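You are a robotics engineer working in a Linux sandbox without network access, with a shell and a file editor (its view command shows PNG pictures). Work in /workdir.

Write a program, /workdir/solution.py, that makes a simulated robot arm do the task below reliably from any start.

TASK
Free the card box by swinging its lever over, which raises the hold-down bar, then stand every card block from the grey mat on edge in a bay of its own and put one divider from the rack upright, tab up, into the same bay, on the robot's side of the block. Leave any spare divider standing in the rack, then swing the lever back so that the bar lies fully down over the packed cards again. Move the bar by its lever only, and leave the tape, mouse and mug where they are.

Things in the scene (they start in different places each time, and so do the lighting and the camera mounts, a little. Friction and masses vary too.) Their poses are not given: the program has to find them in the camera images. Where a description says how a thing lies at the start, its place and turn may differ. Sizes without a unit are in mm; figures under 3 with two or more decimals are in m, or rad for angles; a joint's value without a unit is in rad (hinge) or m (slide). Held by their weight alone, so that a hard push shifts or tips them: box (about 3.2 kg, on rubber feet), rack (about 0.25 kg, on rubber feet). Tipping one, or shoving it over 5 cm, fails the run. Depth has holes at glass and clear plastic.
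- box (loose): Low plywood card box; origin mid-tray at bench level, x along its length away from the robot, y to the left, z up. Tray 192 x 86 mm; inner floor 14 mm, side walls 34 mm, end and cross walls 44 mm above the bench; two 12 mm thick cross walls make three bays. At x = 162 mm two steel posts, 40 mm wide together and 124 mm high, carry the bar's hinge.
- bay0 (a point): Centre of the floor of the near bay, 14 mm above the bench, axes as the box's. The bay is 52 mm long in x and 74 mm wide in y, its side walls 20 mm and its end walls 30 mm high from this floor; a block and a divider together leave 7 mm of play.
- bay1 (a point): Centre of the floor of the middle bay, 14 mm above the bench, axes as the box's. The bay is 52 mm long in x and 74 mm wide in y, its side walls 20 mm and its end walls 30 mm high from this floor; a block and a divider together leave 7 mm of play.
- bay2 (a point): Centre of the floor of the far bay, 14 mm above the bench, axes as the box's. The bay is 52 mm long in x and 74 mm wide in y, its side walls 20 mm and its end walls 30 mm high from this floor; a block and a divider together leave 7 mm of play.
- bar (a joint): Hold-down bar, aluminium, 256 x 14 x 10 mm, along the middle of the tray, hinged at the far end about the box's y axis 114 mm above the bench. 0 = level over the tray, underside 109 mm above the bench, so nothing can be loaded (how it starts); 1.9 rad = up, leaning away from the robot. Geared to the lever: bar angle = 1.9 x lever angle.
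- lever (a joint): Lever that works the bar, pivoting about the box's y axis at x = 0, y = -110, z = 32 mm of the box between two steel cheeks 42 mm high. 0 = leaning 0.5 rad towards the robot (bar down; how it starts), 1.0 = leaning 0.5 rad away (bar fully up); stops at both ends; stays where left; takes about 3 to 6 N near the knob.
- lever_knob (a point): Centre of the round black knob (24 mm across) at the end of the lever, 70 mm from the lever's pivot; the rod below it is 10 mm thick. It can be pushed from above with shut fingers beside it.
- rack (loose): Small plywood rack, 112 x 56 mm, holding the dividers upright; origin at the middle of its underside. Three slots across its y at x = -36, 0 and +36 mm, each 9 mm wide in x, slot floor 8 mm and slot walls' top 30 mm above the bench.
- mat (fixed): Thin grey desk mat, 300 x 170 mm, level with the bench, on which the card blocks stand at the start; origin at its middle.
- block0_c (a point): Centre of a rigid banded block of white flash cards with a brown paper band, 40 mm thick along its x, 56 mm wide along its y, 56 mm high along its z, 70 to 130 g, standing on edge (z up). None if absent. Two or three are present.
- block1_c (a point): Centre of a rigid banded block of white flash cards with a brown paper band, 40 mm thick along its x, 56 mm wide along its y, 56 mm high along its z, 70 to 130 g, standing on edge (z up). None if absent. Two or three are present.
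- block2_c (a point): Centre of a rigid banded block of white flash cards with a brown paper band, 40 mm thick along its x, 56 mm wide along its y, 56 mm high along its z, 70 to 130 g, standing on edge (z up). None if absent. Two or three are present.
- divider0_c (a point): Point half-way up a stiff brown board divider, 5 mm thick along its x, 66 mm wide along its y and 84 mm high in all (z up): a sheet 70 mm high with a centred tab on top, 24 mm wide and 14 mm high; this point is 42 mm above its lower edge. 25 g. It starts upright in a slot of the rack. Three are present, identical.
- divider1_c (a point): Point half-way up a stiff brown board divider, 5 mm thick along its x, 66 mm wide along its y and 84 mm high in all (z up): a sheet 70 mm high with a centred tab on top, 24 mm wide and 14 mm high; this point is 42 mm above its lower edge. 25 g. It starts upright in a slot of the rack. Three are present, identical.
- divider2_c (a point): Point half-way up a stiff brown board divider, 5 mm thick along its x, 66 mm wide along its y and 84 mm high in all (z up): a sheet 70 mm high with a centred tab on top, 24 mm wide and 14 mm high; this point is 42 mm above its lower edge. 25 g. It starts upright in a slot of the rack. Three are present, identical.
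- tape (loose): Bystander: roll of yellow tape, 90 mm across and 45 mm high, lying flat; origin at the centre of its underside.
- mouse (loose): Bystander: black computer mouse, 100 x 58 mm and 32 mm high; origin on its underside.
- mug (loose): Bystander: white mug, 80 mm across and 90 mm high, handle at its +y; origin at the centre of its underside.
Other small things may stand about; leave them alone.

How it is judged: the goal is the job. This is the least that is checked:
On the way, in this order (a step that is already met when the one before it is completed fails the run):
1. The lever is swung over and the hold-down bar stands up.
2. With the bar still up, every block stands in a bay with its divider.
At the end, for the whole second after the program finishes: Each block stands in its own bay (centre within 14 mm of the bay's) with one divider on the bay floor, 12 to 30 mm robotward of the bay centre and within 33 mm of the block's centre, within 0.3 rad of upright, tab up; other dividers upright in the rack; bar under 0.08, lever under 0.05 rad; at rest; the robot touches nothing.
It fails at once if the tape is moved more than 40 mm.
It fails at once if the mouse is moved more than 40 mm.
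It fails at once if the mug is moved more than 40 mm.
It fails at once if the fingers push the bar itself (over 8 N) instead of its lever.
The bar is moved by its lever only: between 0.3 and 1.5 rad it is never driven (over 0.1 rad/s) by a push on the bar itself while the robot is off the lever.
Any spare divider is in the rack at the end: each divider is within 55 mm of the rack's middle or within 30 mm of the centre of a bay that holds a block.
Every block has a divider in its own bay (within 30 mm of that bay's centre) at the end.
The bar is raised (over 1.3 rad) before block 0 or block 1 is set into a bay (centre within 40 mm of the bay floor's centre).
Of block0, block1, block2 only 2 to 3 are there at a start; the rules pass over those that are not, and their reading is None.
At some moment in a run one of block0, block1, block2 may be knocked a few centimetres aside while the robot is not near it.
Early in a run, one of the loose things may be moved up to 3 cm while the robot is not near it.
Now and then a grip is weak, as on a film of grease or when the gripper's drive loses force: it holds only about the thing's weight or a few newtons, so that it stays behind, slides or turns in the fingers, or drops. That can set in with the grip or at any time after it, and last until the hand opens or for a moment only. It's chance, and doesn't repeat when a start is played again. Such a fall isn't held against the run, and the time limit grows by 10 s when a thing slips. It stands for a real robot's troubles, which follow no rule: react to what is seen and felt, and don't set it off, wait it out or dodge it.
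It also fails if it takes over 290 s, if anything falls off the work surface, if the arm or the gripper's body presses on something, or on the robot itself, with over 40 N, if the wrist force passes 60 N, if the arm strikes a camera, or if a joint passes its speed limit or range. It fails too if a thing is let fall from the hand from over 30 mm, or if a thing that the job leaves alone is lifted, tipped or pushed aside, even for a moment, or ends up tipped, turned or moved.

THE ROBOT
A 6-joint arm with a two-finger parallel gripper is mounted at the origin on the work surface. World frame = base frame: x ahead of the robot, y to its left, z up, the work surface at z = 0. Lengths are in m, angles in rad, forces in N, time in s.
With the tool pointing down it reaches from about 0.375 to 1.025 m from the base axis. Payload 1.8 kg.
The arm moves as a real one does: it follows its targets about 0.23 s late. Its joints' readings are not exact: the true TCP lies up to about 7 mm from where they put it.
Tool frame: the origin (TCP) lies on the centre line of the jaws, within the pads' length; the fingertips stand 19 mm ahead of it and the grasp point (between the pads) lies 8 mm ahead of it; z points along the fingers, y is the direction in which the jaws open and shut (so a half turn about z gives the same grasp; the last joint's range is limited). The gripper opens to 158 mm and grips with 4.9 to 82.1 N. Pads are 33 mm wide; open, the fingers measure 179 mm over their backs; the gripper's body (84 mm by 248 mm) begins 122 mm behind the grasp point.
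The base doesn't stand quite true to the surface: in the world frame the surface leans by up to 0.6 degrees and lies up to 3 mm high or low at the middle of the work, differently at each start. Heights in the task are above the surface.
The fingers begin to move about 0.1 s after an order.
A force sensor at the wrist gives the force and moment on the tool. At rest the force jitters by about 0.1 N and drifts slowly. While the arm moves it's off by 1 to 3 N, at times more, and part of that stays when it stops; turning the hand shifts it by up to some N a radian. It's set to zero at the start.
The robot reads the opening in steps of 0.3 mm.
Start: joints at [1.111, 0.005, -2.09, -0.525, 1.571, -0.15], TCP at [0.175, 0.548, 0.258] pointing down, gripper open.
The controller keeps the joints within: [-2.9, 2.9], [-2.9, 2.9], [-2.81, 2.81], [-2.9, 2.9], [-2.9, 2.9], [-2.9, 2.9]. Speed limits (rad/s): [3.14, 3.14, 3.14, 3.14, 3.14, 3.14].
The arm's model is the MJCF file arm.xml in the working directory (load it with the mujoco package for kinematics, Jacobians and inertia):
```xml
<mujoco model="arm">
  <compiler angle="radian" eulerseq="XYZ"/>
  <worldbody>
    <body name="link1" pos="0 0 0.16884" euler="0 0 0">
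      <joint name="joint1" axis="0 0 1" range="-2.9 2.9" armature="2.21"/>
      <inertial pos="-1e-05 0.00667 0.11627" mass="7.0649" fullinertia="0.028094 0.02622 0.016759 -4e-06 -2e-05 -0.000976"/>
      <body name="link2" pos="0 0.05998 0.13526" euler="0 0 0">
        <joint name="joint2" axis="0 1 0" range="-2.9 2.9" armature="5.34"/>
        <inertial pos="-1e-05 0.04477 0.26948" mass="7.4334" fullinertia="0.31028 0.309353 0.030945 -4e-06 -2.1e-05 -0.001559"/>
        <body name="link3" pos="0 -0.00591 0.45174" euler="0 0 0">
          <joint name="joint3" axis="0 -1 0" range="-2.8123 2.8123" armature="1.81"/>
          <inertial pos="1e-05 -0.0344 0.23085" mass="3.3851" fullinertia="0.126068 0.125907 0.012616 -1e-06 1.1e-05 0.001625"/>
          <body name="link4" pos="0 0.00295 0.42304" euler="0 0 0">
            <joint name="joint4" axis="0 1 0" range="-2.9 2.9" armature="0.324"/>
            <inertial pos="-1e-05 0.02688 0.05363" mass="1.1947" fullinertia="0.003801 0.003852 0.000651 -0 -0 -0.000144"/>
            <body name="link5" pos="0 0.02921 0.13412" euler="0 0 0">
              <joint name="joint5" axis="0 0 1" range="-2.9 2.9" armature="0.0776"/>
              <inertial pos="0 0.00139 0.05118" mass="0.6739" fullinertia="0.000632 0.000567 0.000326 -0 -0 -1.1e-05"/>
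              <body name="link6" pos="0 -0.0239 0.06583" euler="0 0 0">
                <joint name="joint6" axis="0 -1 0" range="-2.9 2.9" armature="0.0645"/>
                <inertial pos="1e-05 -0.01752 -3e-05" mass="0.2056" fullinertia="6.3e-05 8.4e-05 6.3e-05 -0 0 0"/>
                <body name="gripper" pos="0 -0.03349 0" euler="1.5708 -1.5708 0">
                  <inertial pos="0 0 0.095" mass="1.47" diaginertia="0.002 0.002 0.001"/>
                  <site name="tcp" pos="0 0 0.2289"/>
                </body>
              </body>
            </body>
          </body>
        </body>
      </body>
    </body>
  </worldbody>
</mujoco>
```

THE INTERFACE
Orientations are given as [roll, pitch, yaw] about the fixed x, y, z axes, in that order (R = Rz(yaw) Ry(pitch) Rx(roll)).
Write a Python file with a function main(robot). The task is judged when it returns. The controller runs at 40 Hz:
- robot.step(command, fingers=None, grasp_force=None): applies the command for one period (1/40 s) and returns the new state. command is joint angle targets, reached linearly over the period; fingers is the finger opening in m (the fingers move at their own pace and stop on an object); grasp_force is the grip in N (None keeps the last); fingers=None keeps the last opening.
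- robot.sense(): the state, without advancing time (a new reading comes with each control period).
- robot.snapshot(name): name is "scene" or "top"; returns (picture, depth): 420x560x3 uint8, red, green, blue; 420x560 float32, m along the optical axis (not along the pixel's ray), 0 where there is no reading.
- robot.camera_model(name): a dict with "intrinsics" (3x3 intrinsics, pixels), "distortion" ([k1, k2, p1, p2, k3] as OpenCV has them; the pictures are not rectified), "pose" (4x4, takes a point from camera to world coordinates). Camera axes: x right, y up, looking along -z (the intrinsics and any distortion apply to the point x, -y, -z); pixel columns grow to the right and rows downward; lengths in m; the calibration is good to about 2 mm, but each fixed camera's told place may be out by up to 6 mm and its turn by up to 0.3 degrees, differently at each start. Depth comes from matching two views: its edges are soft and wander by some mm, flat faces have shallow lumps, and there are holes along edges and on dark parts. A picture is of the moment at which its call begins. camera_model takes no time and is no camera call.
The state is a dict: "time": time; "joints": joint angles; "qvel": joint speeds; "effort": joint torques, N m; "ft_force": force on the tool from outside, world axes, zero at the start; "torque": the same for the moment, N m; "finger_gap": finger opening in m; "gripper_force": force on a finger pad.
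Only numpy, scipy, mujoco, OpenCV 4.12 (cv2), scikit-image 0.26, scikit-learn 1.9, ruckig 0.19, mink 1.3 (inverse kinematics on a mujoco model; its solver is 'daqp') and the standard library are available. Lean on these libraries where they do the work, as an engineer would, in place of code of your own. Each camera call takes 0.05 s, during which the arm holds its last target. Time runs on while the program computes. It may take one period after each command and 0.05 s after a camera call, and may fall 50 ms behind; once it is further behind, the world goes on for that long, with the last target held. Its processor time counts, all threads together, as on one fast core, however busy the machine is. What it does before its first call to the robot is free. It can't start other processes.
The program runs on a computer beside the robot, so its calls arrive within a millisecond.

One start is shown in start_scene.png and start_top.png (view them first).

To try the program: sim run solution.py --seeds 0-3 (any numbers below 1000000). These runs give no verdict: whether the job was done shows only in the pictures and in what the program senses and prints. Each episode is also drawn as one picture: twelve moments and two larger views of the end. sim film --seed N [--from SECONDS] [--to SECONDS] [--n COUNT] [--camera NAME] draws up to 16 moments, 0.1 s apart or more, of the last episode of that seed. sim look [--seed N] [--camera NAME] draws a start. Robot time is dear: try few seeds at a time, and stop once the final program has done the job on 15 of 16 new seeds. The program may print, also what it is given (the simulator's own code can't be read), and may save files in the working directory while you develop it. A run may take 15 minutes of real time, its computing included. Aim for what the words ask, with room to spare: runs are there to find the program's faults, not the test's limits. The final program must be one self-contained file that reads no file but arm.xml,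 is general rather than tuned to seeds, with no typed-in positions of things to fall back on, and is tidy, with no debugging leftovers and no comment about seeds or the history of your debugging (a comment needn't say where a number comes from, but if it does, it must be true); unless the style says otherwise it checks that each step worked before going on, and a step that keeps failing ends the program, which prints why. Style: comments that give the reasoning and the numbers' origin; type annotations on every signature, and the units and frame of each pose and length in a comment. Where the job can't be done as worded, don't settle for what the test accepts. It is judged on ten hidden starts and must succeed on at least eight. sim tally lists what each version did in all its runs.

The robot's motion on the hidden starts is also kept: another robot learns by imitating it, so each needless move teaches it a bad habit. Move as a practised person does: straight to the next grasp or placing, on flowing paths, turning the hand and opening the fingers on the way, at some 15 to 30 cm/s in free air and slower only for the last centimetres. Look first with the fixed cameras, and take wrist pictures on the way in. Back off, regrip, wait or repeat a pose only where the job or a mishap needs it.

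View /workdir/start_scene.png

View /workdir/start_top.png

```bash
cd /workdir; ls -la; cat arm.xml | head -5; sim --help; sim run --help; sim film --help; sim look --help; nproc; python -V
```

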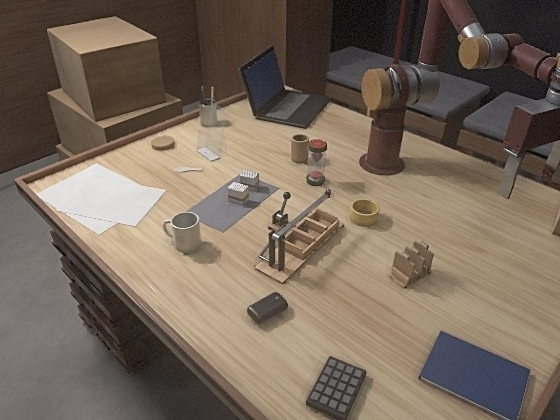

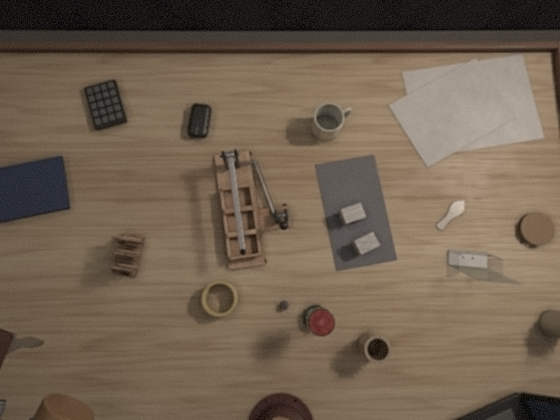

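```text
total 692
drwxr-xr-x  3 agent agent   4096 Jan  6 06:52 .
drwxr-xr-x 23 root  root    4096 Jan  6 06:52 ..
-rw-r--r--  1 agent agent   2087 Jan  1  1970 arm.xml
drwxr-xr-x  2 agent agent   4096 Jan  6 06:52 pics
-rw-r--r--  1 agent agent 373243 Jan  1  1970 start_scene.png
-rw-r--r--  1 agent agent 314418 Jan  1  1970 start_top.png
<mujoco model="arm">
  <compiler angle="radian" eulerseq="XYZ"/>
  <worldbody>
    <body name="link1" pos="0 0 0.16884" euler="0 0 0">
      <joint name="joint1" axis="0 0 1" range="-2.9 2.9" armature="2.21"/>
usage: sim [-h] {run,look,film,tally} ...

positional arguments:
  {run,look,film,tally}

options:
  -h, --help            show this help message and exit
usage: sim run [-h] [--seeds SEEDS] [--film] program

positional arguments:
  program

options:
  -h, --help     show this help message and exit
  --seeds SEEDS
  --film
usage: sim film [-h] [--seed SEED] [--from START] [--to STOP] [--n N]
                [--camera CAMERA]

options:
  -h, --help       show this help message and exit
  --seed SEED
  --from START
  --to STOP
  --n N
  --camera CAMERA
usage: sim look [-h] [--seed SEED] [--camera CAMERA]

options:
  -h, --help       show this help message and exit
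  --seed SEED
  --camera CAMERA
4
Python 3.13.15
```

```bash
cd /workdir; mkdir -p dev data; cat > dev/cap.py <<'E'
import numpy as np, pickle, time, os
def main(robot):
    d={'state':robot.sense()}
    for n in ('top','scene'):
        d[n+'_cam']=robot.camera_model(n)
        d[n]=[robot.snapshot(n) for _ in range(6)]
    k=len(os.listdir('/workdir/data'))
    pickle.dump(d,open(f'/workdir/data/c{time.time():.3f}.pkl','wb'))
    print(d['state'],d['top_cam'],d['scene_cam'])
E
sim run dev/cap.py --seeds 0-1; ls data pics; sim tally
```

```text
seed 0: ran (3.08 s, 1.18 s of it while the program computed)
  peaks (forces smoothed over 0.04 s; joint_speed as a share of its limit): {'wrist_N': 0.69, 'joint_speed': 0.0}
  printed:
    {'time': 0.0, 'joints': array([ 1.11052383,  0.00559782, -2.09967842, -0.51873493,  1.57088552,
           -0.15050557]), 'qvel': array([-0.00432528,  0.00703502, -0.00863057,  0.00500035, -0.00631953,
           -0.00010656]), 'effort': array([ 1.32977901e-02, -3.87910466e+01,  2.33873277e+01, -5.34282470e+00,
           -1.27838229e-02,  1.25165294e-02]), 'ft_force': array([0., 0., 0.]), 'torque': array([-3.52908467e-05, -4.96553488e-04,  3.00370369e-04]), 'gripper_force': 0.0, 'finger_gap': 0.15794999999999998} {'intrinsics': array([[458.95627526,   0.        , 278.2712562 ],
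           [  0.        , 458.95627526, 202.48383558],
           [  0.        ,   0.        ,   1.        ]]), 'distortion': array([0.01877098, 0.        , 0.        , 0.        , 0.        ]), 'pose': array([[-7.31509593e-03,  9.87869537e-01, -1.55113725e-01,
             3.77957722e-01],
           [-9.99966337e-01, -7.80306527e-03, -2.53724033e-03,
            -1.67511315e-04],
           [-3.71682495e-03,  1.55089943e-01,  9.87893362e-01,
             1.22334421e+00],
           [ 0.00000000e+00,  0.00000000e+00,  0.00000000e+00,
             1.00000000e+00]])} {'intrinsics': array([[472.28605647,   0.        , 278.61930728],
           [  0.        , 472.28605647, 209.53470797],
           [  0.        ,   0.        ,   1.        ]]), 'distortion': array([-0.07097529,  0.        ,  0.        ,  0.        ,  0.        ]), 'pose': array([[-0.70740544, -0.42497616,  0.56477677,  1.3346463 ],
           [ 0.70669665, -0.43945085,  0.55449328,  0.80154431],
           [ 0.01254521,  0.79137742,  0.61119915,  0.94866181],
           [ 0.        ,  0.        ,  0.        ,  1.        ]])}
seed 1: ran (3.15 s, 1.25 s of it while the program computed)
  peaks (forces smoothed over 0.04 s; joint_speed as a share of its limit): {'wrist_N': 0.25, 'joint_speed': 0.0}
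  printed:
    {'time': 0.0, 'joints': array([ 1.11065966,  0.01047766, -2.09055112, -0.51838578,  1.57096784,
           -0.15050155]), 'qvel': array([-0.00385413,  0.0001811 ,  0.00107343,  0.00065554, -0.00489358,
            0.00071307]), 'effort': array([-2.01231090e-01, -2.46680584e+01,  3.07381243e+01, -5.48285830e+00,
            1.19914449e-02,  2.88439988e-02]), 'ft_force': array([0., 0., 0.]), 'torque': array([0.00575534, 0.00383667, 0.00216867]), 'gripper_force': 0.0, 'finger_gap': 0.15794999999999998} {'intrinsics': array([[458.95627526,   0.        , 278.2712562 ],
           [  0.        , 458.95627526, 202.48383558],
           [  0.        ,   0.        ,   1.        ]]), 'distortion': array([0.01877098, 0.        , 0.        , 0.        , 0.        ]), 'pose': array([[-1.99550173e-02,  9.87597805e-01, -1.55731735e-01,
             3.70532584e-01],
           [-9.99795379e-01, -2.02279968e-02, -1.68181133e-04,
             1.78954220e-02],
           [-3.31623634e-03,  1.55696513e-01,  9.87799372e-01,
             1.24314191e+00],
           [ 0.00000000e+00,  0.00000000e+00,  0.00000000e+00,
             1.00000000e+00]])} {'intrinsics': array([[472.28605647,   0.        , 278.61930728],
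           [  0.        , 472.28605647, 209.53470797],
           [  0.        ,   0.        ,   1.        ]]), 'distortion': array([-0.07097529,  0.        ,  0.        ,  0.        ,  0.        ]), 'pose': array([[-0.6933498 , -0.42310048,  0.58331127,  1.34471806],
           [ 0.72050087, -0.42054888,  0.55137749,  0.78589101],
           [ 0.01202282,  0.80257375,  0.59643175,  0.89622958],
           [ 0.        ,  0.        ,  0.        ,  1.        ]])}
2 run
data:
c1799218352.105.pkl
c1799218352.799.pkl

pics:
version 1, dev/cap.py: 2 runs, on seeds 0-1; peak wrist force 1 N, highest fall 0 mm, largest shift of a thing to be left alone 0 mm
The program as it stands hasn't run.
```

```bash
cd /workdir; sim run dev/cap.py --seeds 2-11 | grep seed; i=0; for f in data/c1*.pkl; do mv $f data/s$i.pkl; i=$((i+1)); done; ls data
cat > dev/v.py <<'E'
import pickle,numpy as np,cv2
for n in ('top','scene'):
    ims=[pickle.load(open(f'data/s{i}.pkl','rb'))[n][0][0] for i in range(12)]
    cv2.imwrite(f'pics/all_{n}.png',np.vstack([np.hstack(ims[r*3:r*3+3]) for r in range(4)])[:,:,::-1])
E
python dev/v.py; python -c "import matplotlib"
```

View /workdir/pics/all_top.png

View /workdir/pics/all_scene.png

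```text
seed 2: ran (1.9 s)
seed 3: ran (1.9 s)
seed 4: ran (1.9 s)
seed 5: ran (1.9 s)
seed 6: ran (1.9 s)
seed 7: ran (1.9 s)
seed 8: ran (1.9 s)
seed 9: ran (1.9 s)
seed 10: ran (1.9 s)
seed 11: ran (1.9 s)
s0.pkl
s1.pkl
s10.pkl
s11.pkl
s2.pkl
s3.pkl
s4.pkl
s5.pkl
s6.pkl
s7.pkl
s8.pkl
s9.pkl
Traceback (most recent call last):
  File "<string>", line 1, in <module>
    import matplotlib
ModuleNotFoundError: No module named 'matplotlib'
```

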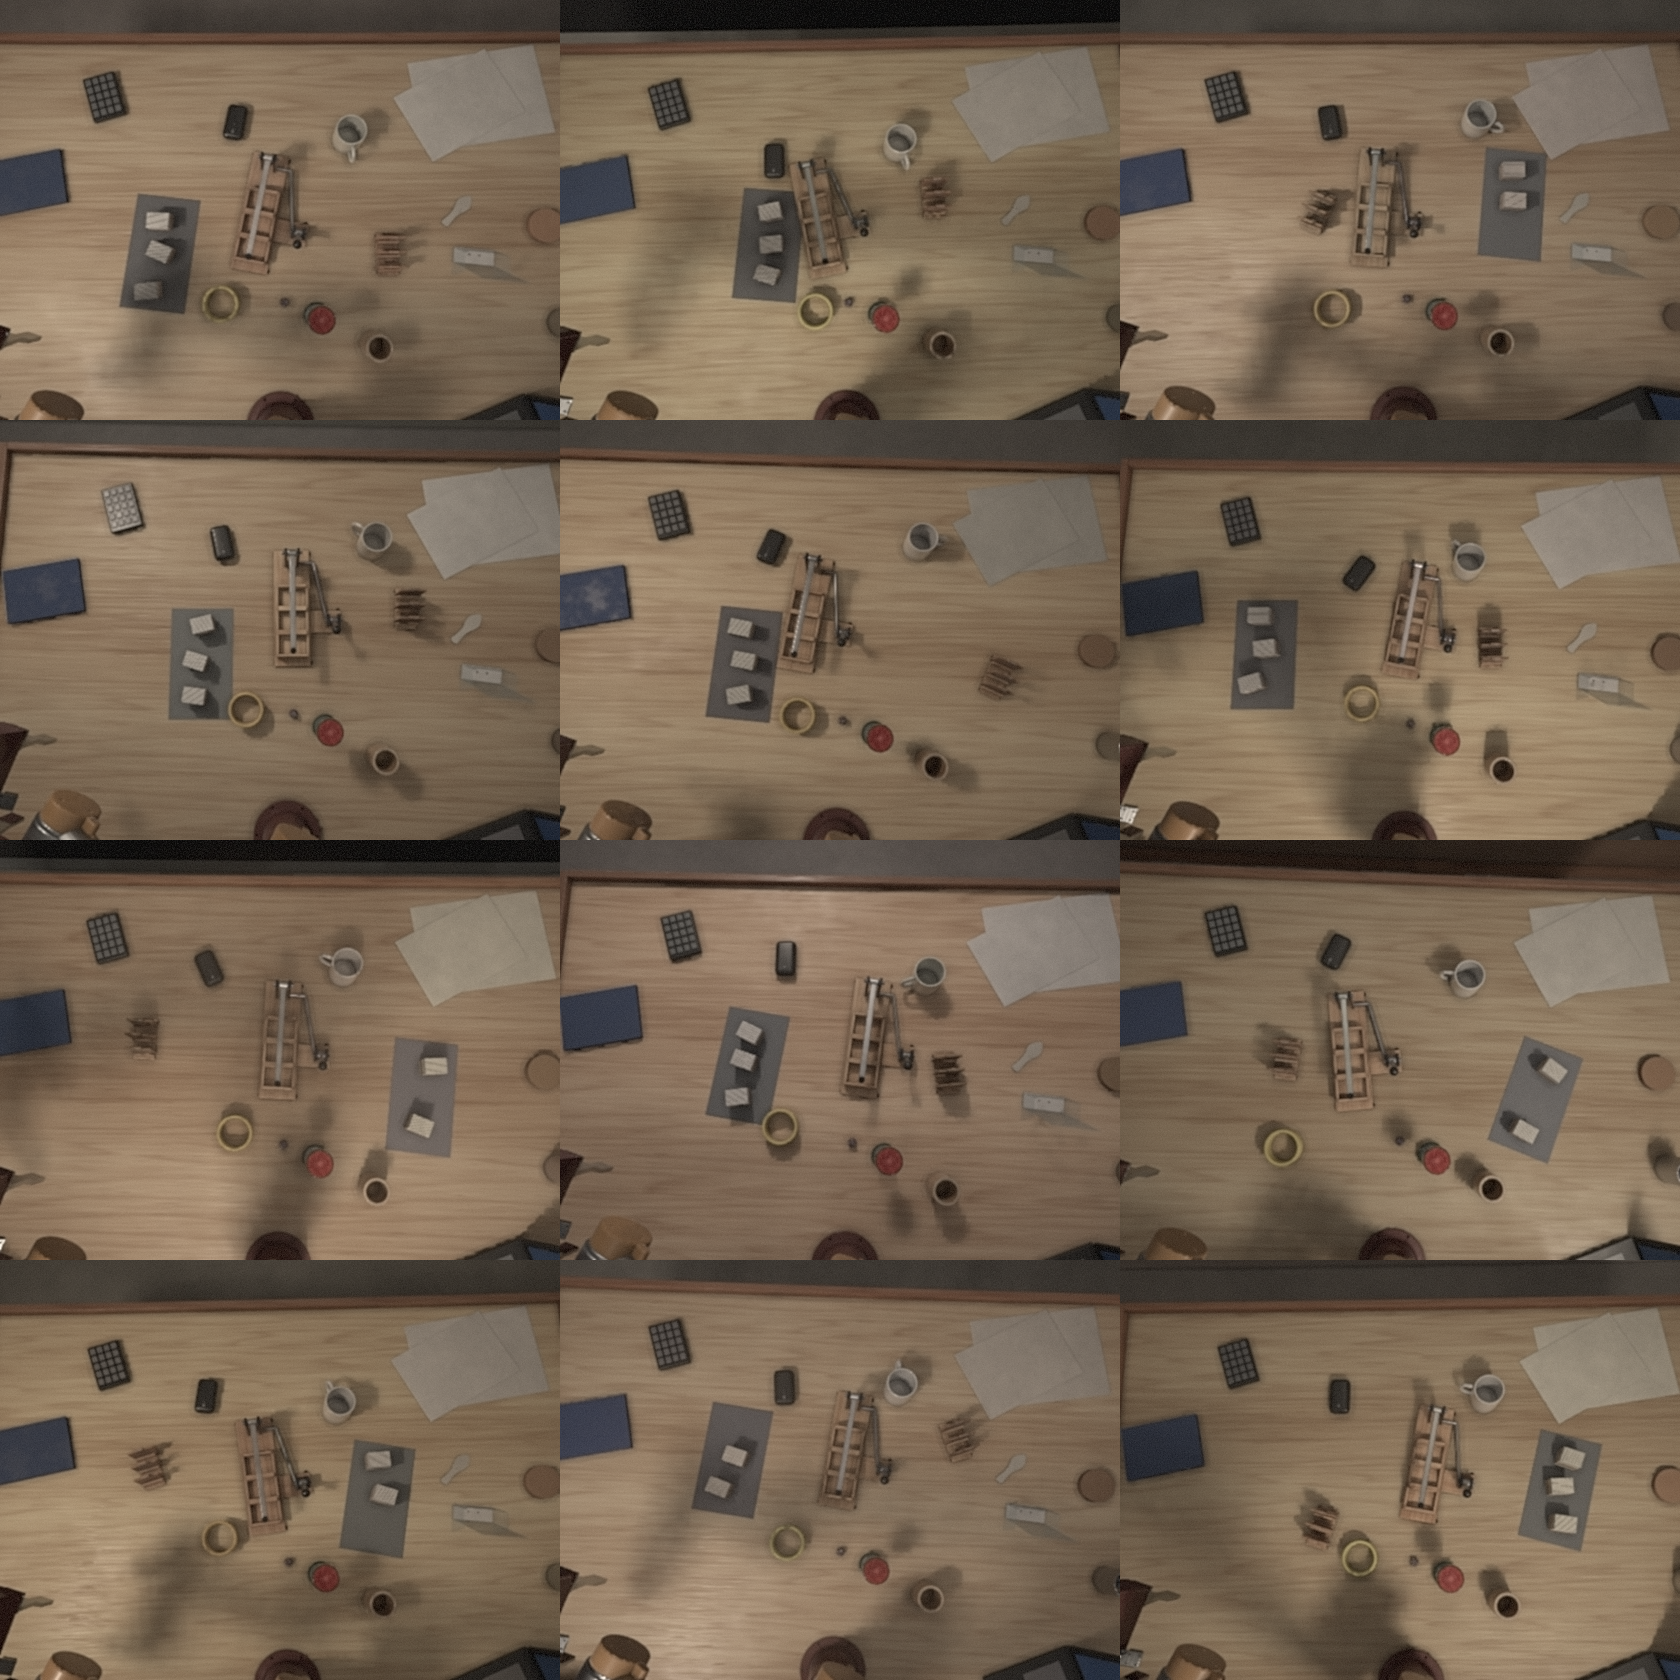

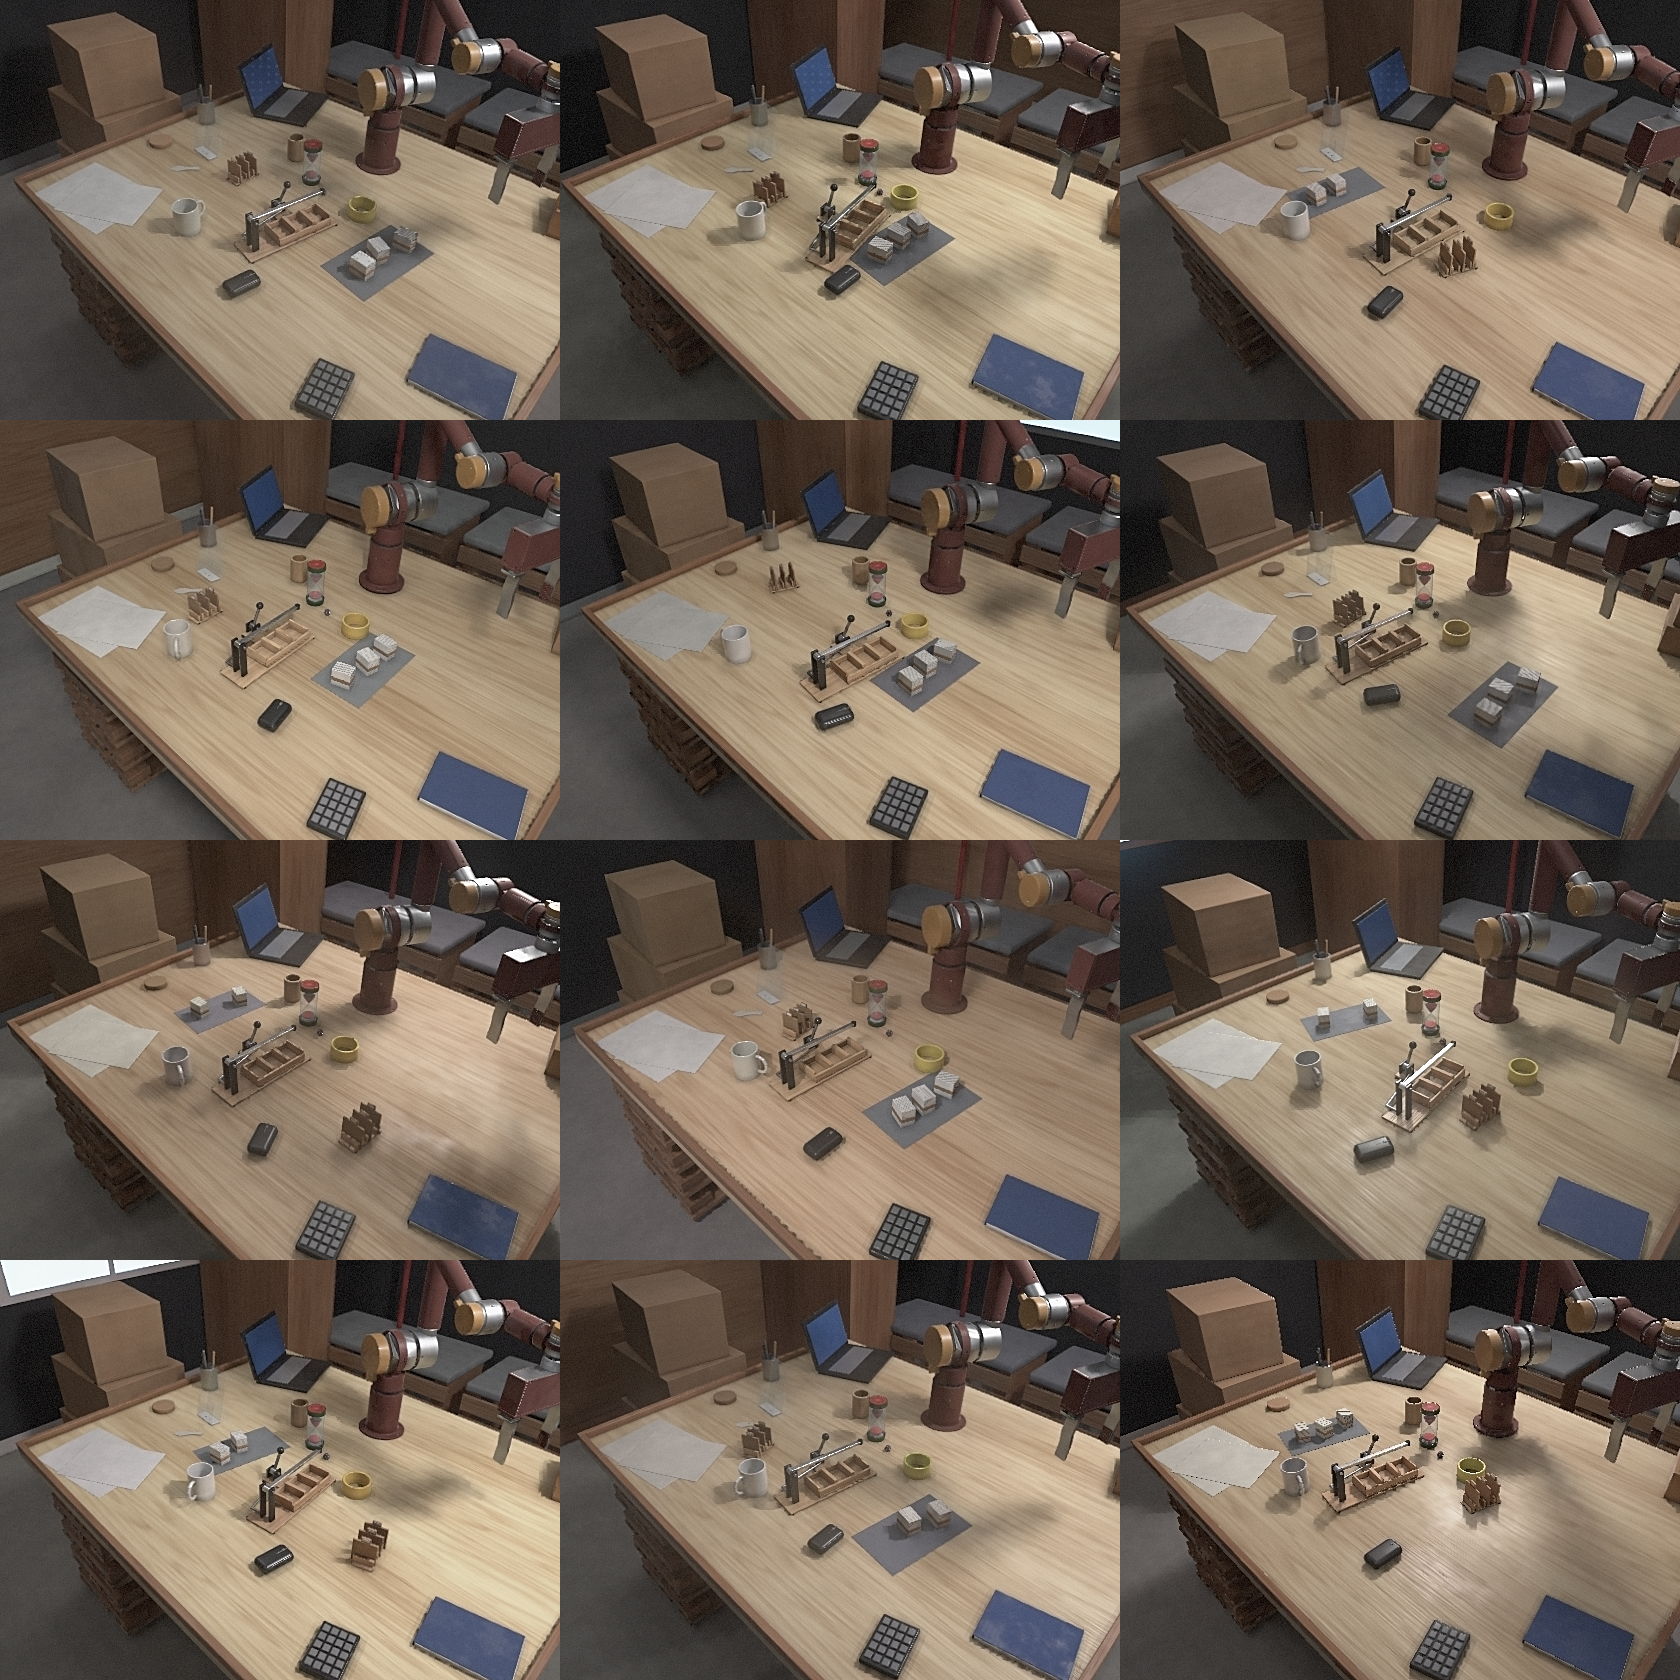

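```bash
cd /workdir; cat > dev/lib.py <<'E'
import pickle,numpy as np,cv2
def load(i): return pickle.load(open(f'/workdir/data/s{i}.pkl','rb'))
def rays(cam):
    u,v=np.meshgrid(np.arange(560.),np.arange(420.))
    p=cv2.undistortPoints(np.stack([u,v],-1).reshape(-1,1,2),cam['intrinsics'],cam['distortion']).reshape(420,560,2)
    r=np.stack([p[...,0],-p[...,1],-np.ones((420,560))],-1)
    return r@cam['pose'][:3,:3].T
def cloud(cam,d): return cam['pose'][:3,3]+rays(cam)*d[...,None]
def proj(cam,P):
    q=(np.asarray(P,float).reshape(-1,3)-cam['pose'][:3,3])@cam['pose'][:3,:3]*[1,-1,-1]
    return cv2.projectPoints(q,np.zeros(3),np.zeros(3),cam['intrinsics'],cam['distortion'])[0].reshape(-1,2)
def cm(z,lo,hi,valid=None):
    im=cv2.applyColorMap(np.clip((z-lo)/(hi-lo)*255,0,255).astype(np.uint8),cv2.COLORMAP_TURBO)
    if valid is not None: im[~valid]=0
    return im
def up(im,k,i=cv2.INTER_NEAREST): return cv2.resize(im,None,fx=k,fy=k,interpolation=i)
E
cat > dev/v.py <<'E'
from lib import *
d=load(3)
for n,sl in (('top',np.s_[110:320,150:450]),('scene',np.s_[130:320,150:440])):
    cam=d[n+'_cam']; rgb,dep=d[n][0]
    P=cloud(cam,dep)
    D=np.array([x[1] for x in d[n]]); 
    ok=(D>0).all(0); print(n,'temporal',np.median(D.std(0)[ok]), (dep>0).mean(), np.unique(dep[200:210,100:110])[:10])
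    m=D.sum(0)/np.maximum((D>0).sum(0),1); Pm=cloud(cam,m)
    rm=np.mean([x[0] for x in d[n]],0).astype(np.uint8)
    cv2.imwrite(f'pics/z_{n}.png',up(np.vstack([np.hstack([rgb[sl][...,::-1],rm[sl][...,::-1]]),np.hstack([cm(P[...,2],-.01,.13,dep>0)[sl],cm(Pm[...,2],-.01,.13,m>0)[sl]])]),3))
    cv2.imwrite(f'pics/f_{n}.png',up(np.hstack([cm(P[...,2],-.015,.015,dep>0),cm(Pm[...,2],-.015,.015,m>0)]),1.5))
E
python dev/v.py
```

View /workdir/pics/z_top.png

View /workdir/pics/z_scene.png

View /workdir/pics/f_top.png

```text
top temporal 0.0023217173 0.9722278911564626 [0.        1.2544265 1.254605  1.2553053 1.2559266 1.2567501 1.2576414
 1.257768  1.257808  1.2583138]
scene temporal 0.00383751 0.9283801020408163 [0.        1.5373766 1.5396382 1.5410002 1.5411046 1.5428804 1.5429629
 1.5432156 1.5432197 1.5434887]
```

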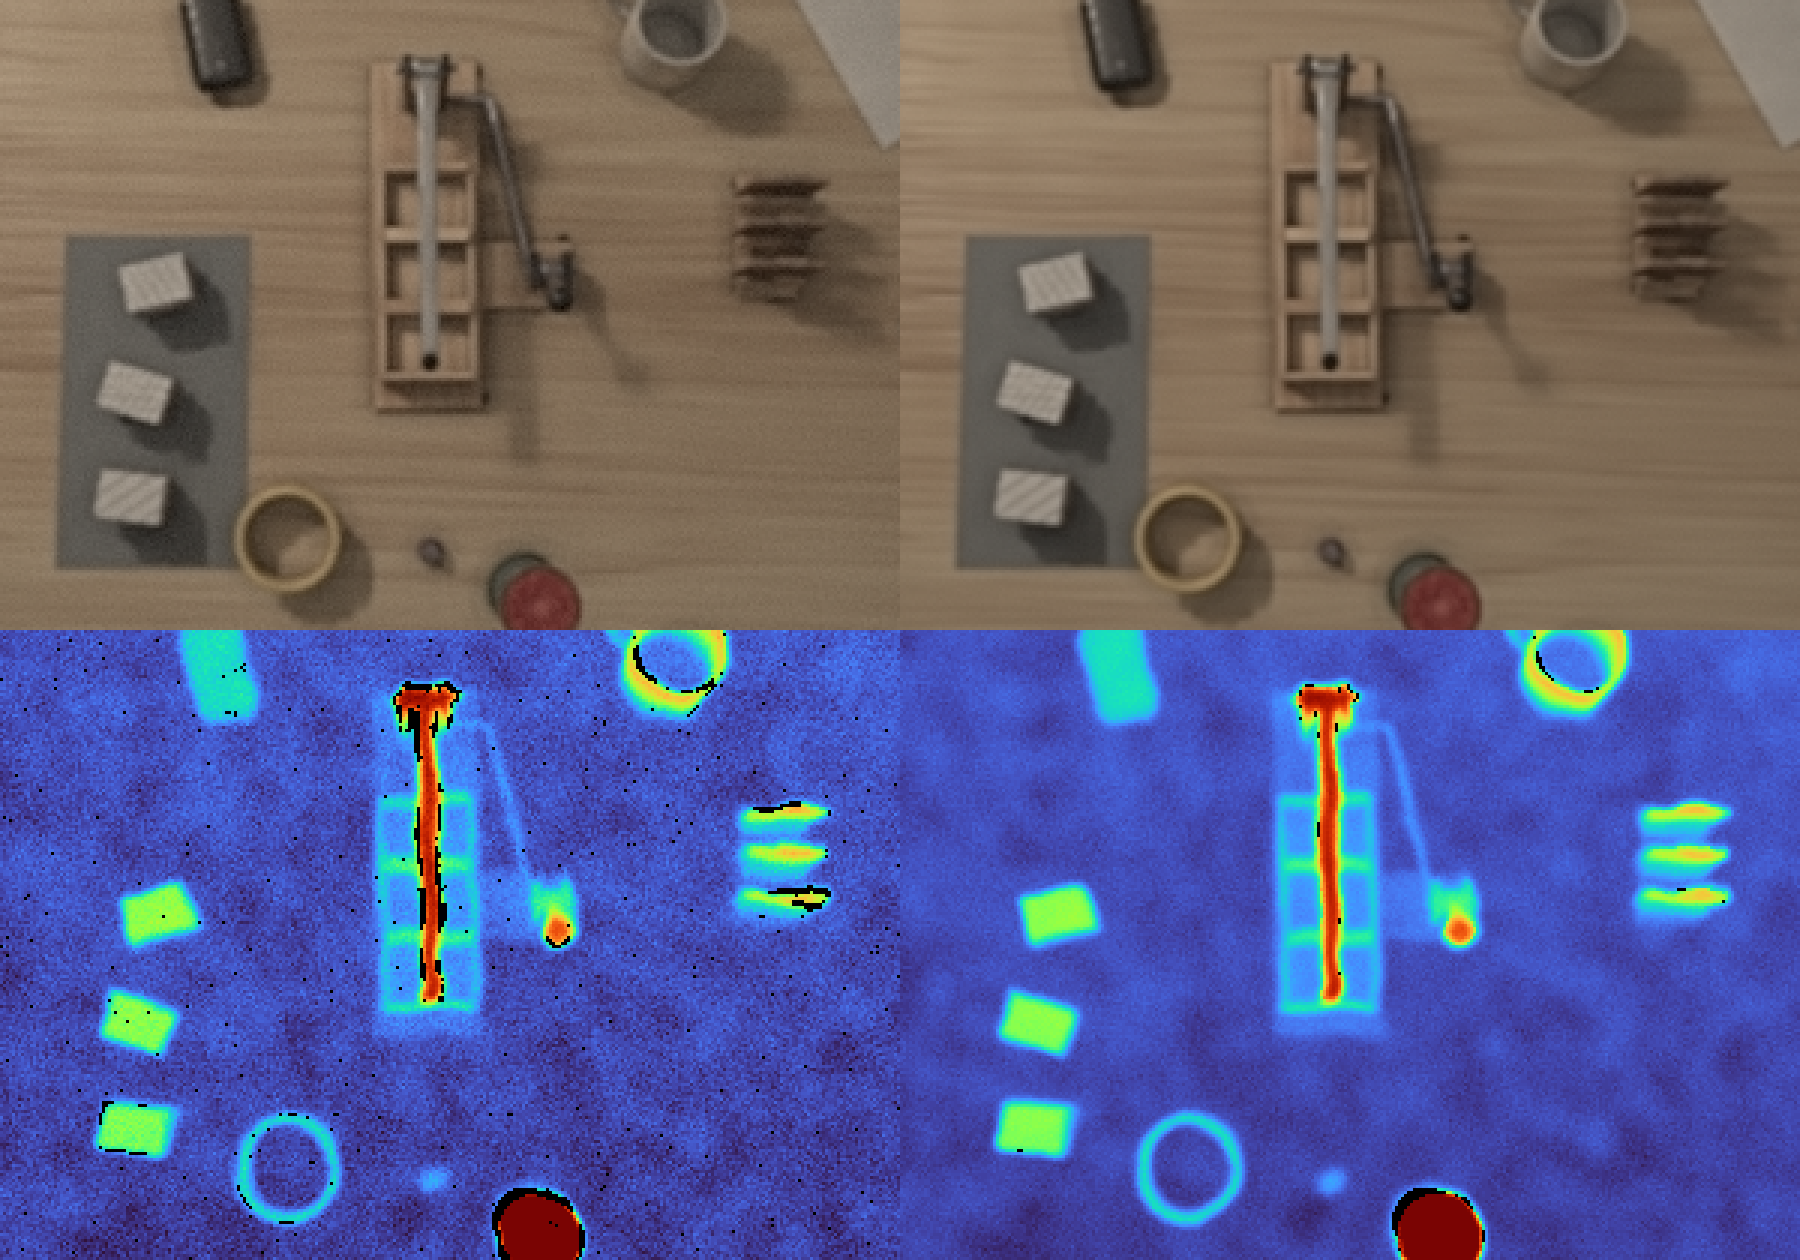

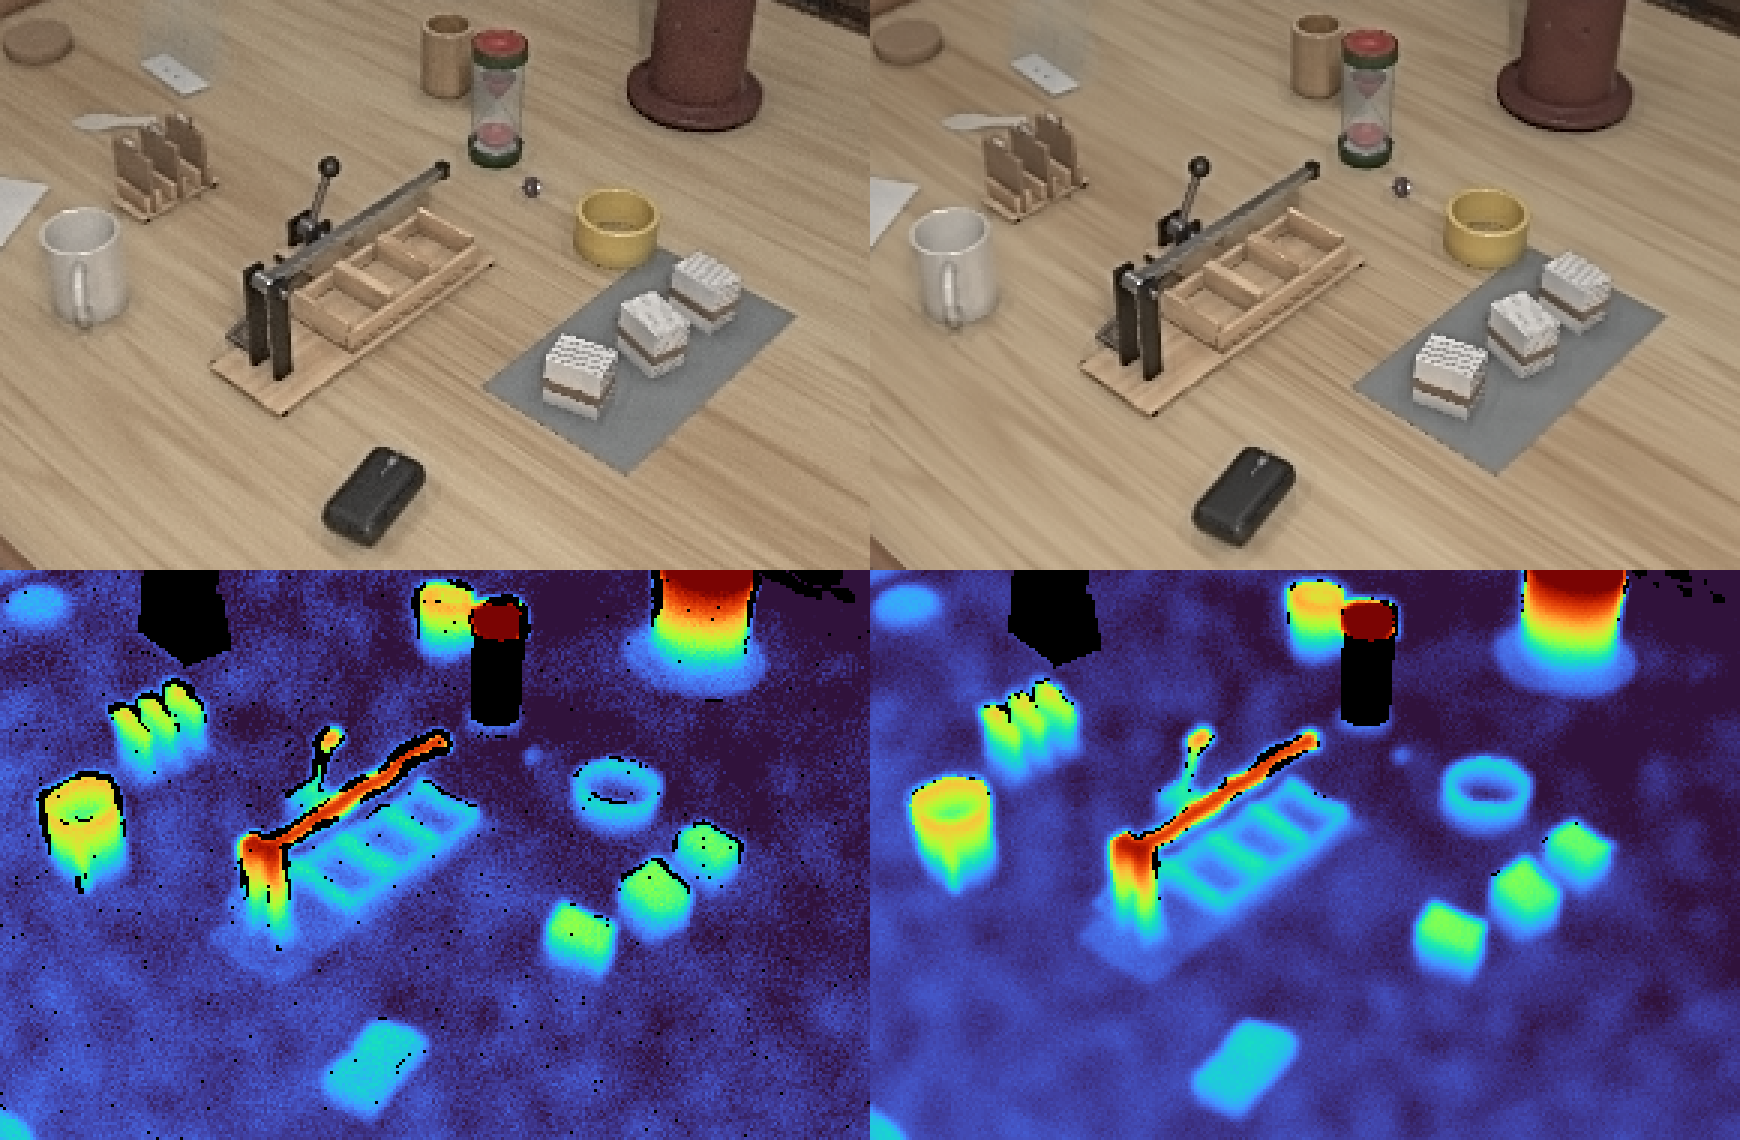

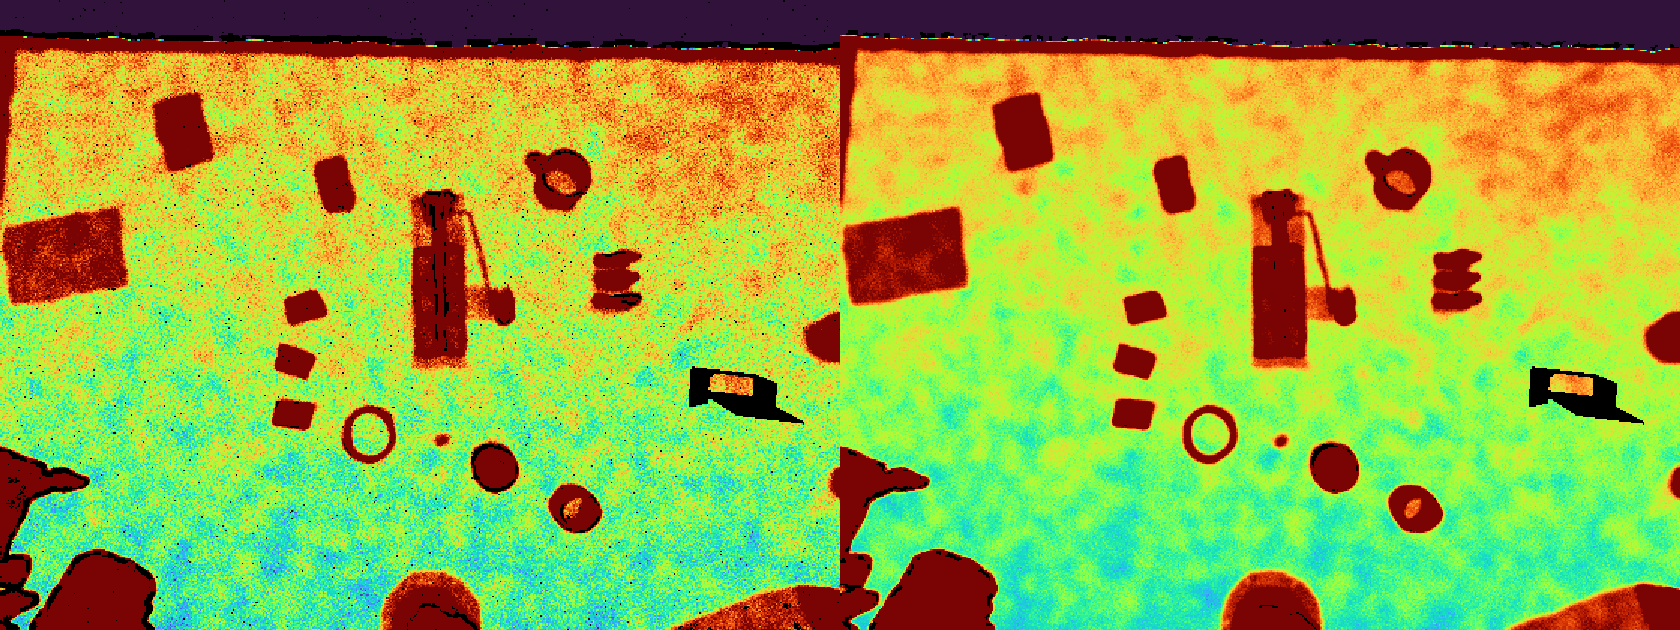

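```bash
cd /workdir; cat > dev/cap2.py <<'E'
import numpy as np, pickle, time, mujoco
from scipy.spatial.transform import Rotation as Rot
m=mujoco.MjModel.from_xml_path('arm.xml'); d=mujoco.MjData(m)
def fk(q):
    d.qpos[:]=q; mujoco.mj_kinematics(m,d); mujoco.mj_comPos(m,d); return d.site_xpos[0].copy(), d.site_xmat[0].reshape(3,3).copy()
def ik(p,yaw,q):
    R=Rot.from_euler('xyz',[np.pi,0,yaw]).as_matrix(); q=q.copy(); J=np.zeros((6,6))
    for _ in range(4):
        a,b=fk(q); mujoco.mj_jacSite(m,d,J[:3],J[3:],0)
        q+=np.linalg.solve(J,np.r_[p-a,Rot.from_matrix(R@b.T).as_rotvec()])
    return q
def main(robot):
    s=robot.sense(); q=s['joints']; p,R=fk(q); y=np.arctan2(R[1,0],R[0,0]); print(p,R,y)
    cur=np.r_[p,y]; out={'cams':{n:robot.camera_model(n) for n in('top','scene')},'shots':[],'log':[]}
    def shot(): out['shots'].append((robot.sense(),{n:[robot.snapshot(n) for _ in range(4)] for n in('top','scene')}))
    shot()
    b=np.round(y/np.pi)*np.pi
    for g,f in (([.6,.3,.15,b],.08),([.6,.3,.15,b+np.pi/2],.025),([.62,0,.19,b+np.pi/2],.04),([.62,0,.19,b],.08),([.62,-.3,.17,b],.08),([.62,-.3,.17,b+np.pi/2],.025),([.8,.45,.2,b+.8],.158),([.8,.45,.2,b+.8+np.pi/2],.1)):
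        g=np.array(g); T=max(1.4,np.linalg.norm(g[:3]-cur[:3])/.2); n=int(T*40)
        for i in range(n+40):
            u=min(1,(i+1)/n); x=cur+(g-cur)*(10*u**3-15*u**4+6*u**5); q=ik(x[:3],x[3],q); s=robot.step(q,fingers=f); out['log'].append((x,q,s))
        cur=g; shot()
    pickle.dump(out,open(f'/workdir/data/g{time.time():.3f}.pkl','wb'))
E
sim run dev/cap2.py --seeds 3; mv data/g1*.pkl data/g_3.pkl; ls pics
cat > dev/v.py <<'E'
from lib import *
from cap2 import fk
d=pickle.load(open('data/g_3.pkl','rb'))
cv2.imwrite('pics/a.png',np.vstack([np.hstack([d['shots'][r*3+c][1]['top'][0][0] for c in range(3)]) for r in range(3)])[...,::-1])
cv2.imwrite('pics/b.png',np.vstack([np.hstack([d['shots'][r*3+c][1]['scene'][0][0] for c in range(3)]) for r in range(3)])[...,::-1])
np.set_printoptions(precision=2,suppress=True,linewidth=200)
for x,q,s in d['log'][:260:4]: print(round(s['time'],3),x[:3]*1e3,(fk(s['joints'])[0]-x[:3])*1e3,s['ft_force'],s['torque'],round(s['finger_gap']*1e3,1))
E
python dev/v.py
```

View /workdir/pics/a.png

View /workdir/pics/b.png

```text
seed 3: stopped at 26.60 s: the program stopped with an error, or used up its computing time (26.6 s, 0.05 s of it while the program computed)
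  peaks (forces smoothed over 0.04 s; joint_speed as a share of its limit): {'wrist_N': 1.41, 'joint_speed': 0.63}
  printed:
    Traceback (most recent call last):
      File "/workdir/dev/cap2.py", line 23, in main
        pickle.dump(out,open(f'/workdir/data/g{time.time():.3f}.pkl','wb'))
        ~~~~~~~~~~~^^^^^^^^^^^^^^^^^^^^^^^^^^^^^^^^^^^^^^^^^^^^^^^^^^^^^^^^
    OSError: [Errno 27] File too large
    [0.17430262 0.54560716 0.25319589] [[ 0.30487871  0.95237659 -0.00527338]
     [ 0.95231898 -0.3049191  -0.01062529]
     [-0.01172723 -0.00178252 -0.99992964]] 1.2609632370369348
seed 3 drawn, picture: /workdir/pics/film_13_3.png
1 run
all_scene.png
all_top.png
f_scene.png
f_top.png
film_13_3.png
z_scene.png
z_top.png
Traceback (most recent call last):
  File "/workdir/dev/v.py", line 3, in <module>
    d=pickle.load(open('data/g_3.pkl','rb'))
_pickle.UnpicklingError: pickle data was truncated
```

```text
The path /workdir/pics/a.png does not exist. Please provide a valid path.
```

```text
The path /workdir/pics/b.png does not exist. Please provide a valid path.
```

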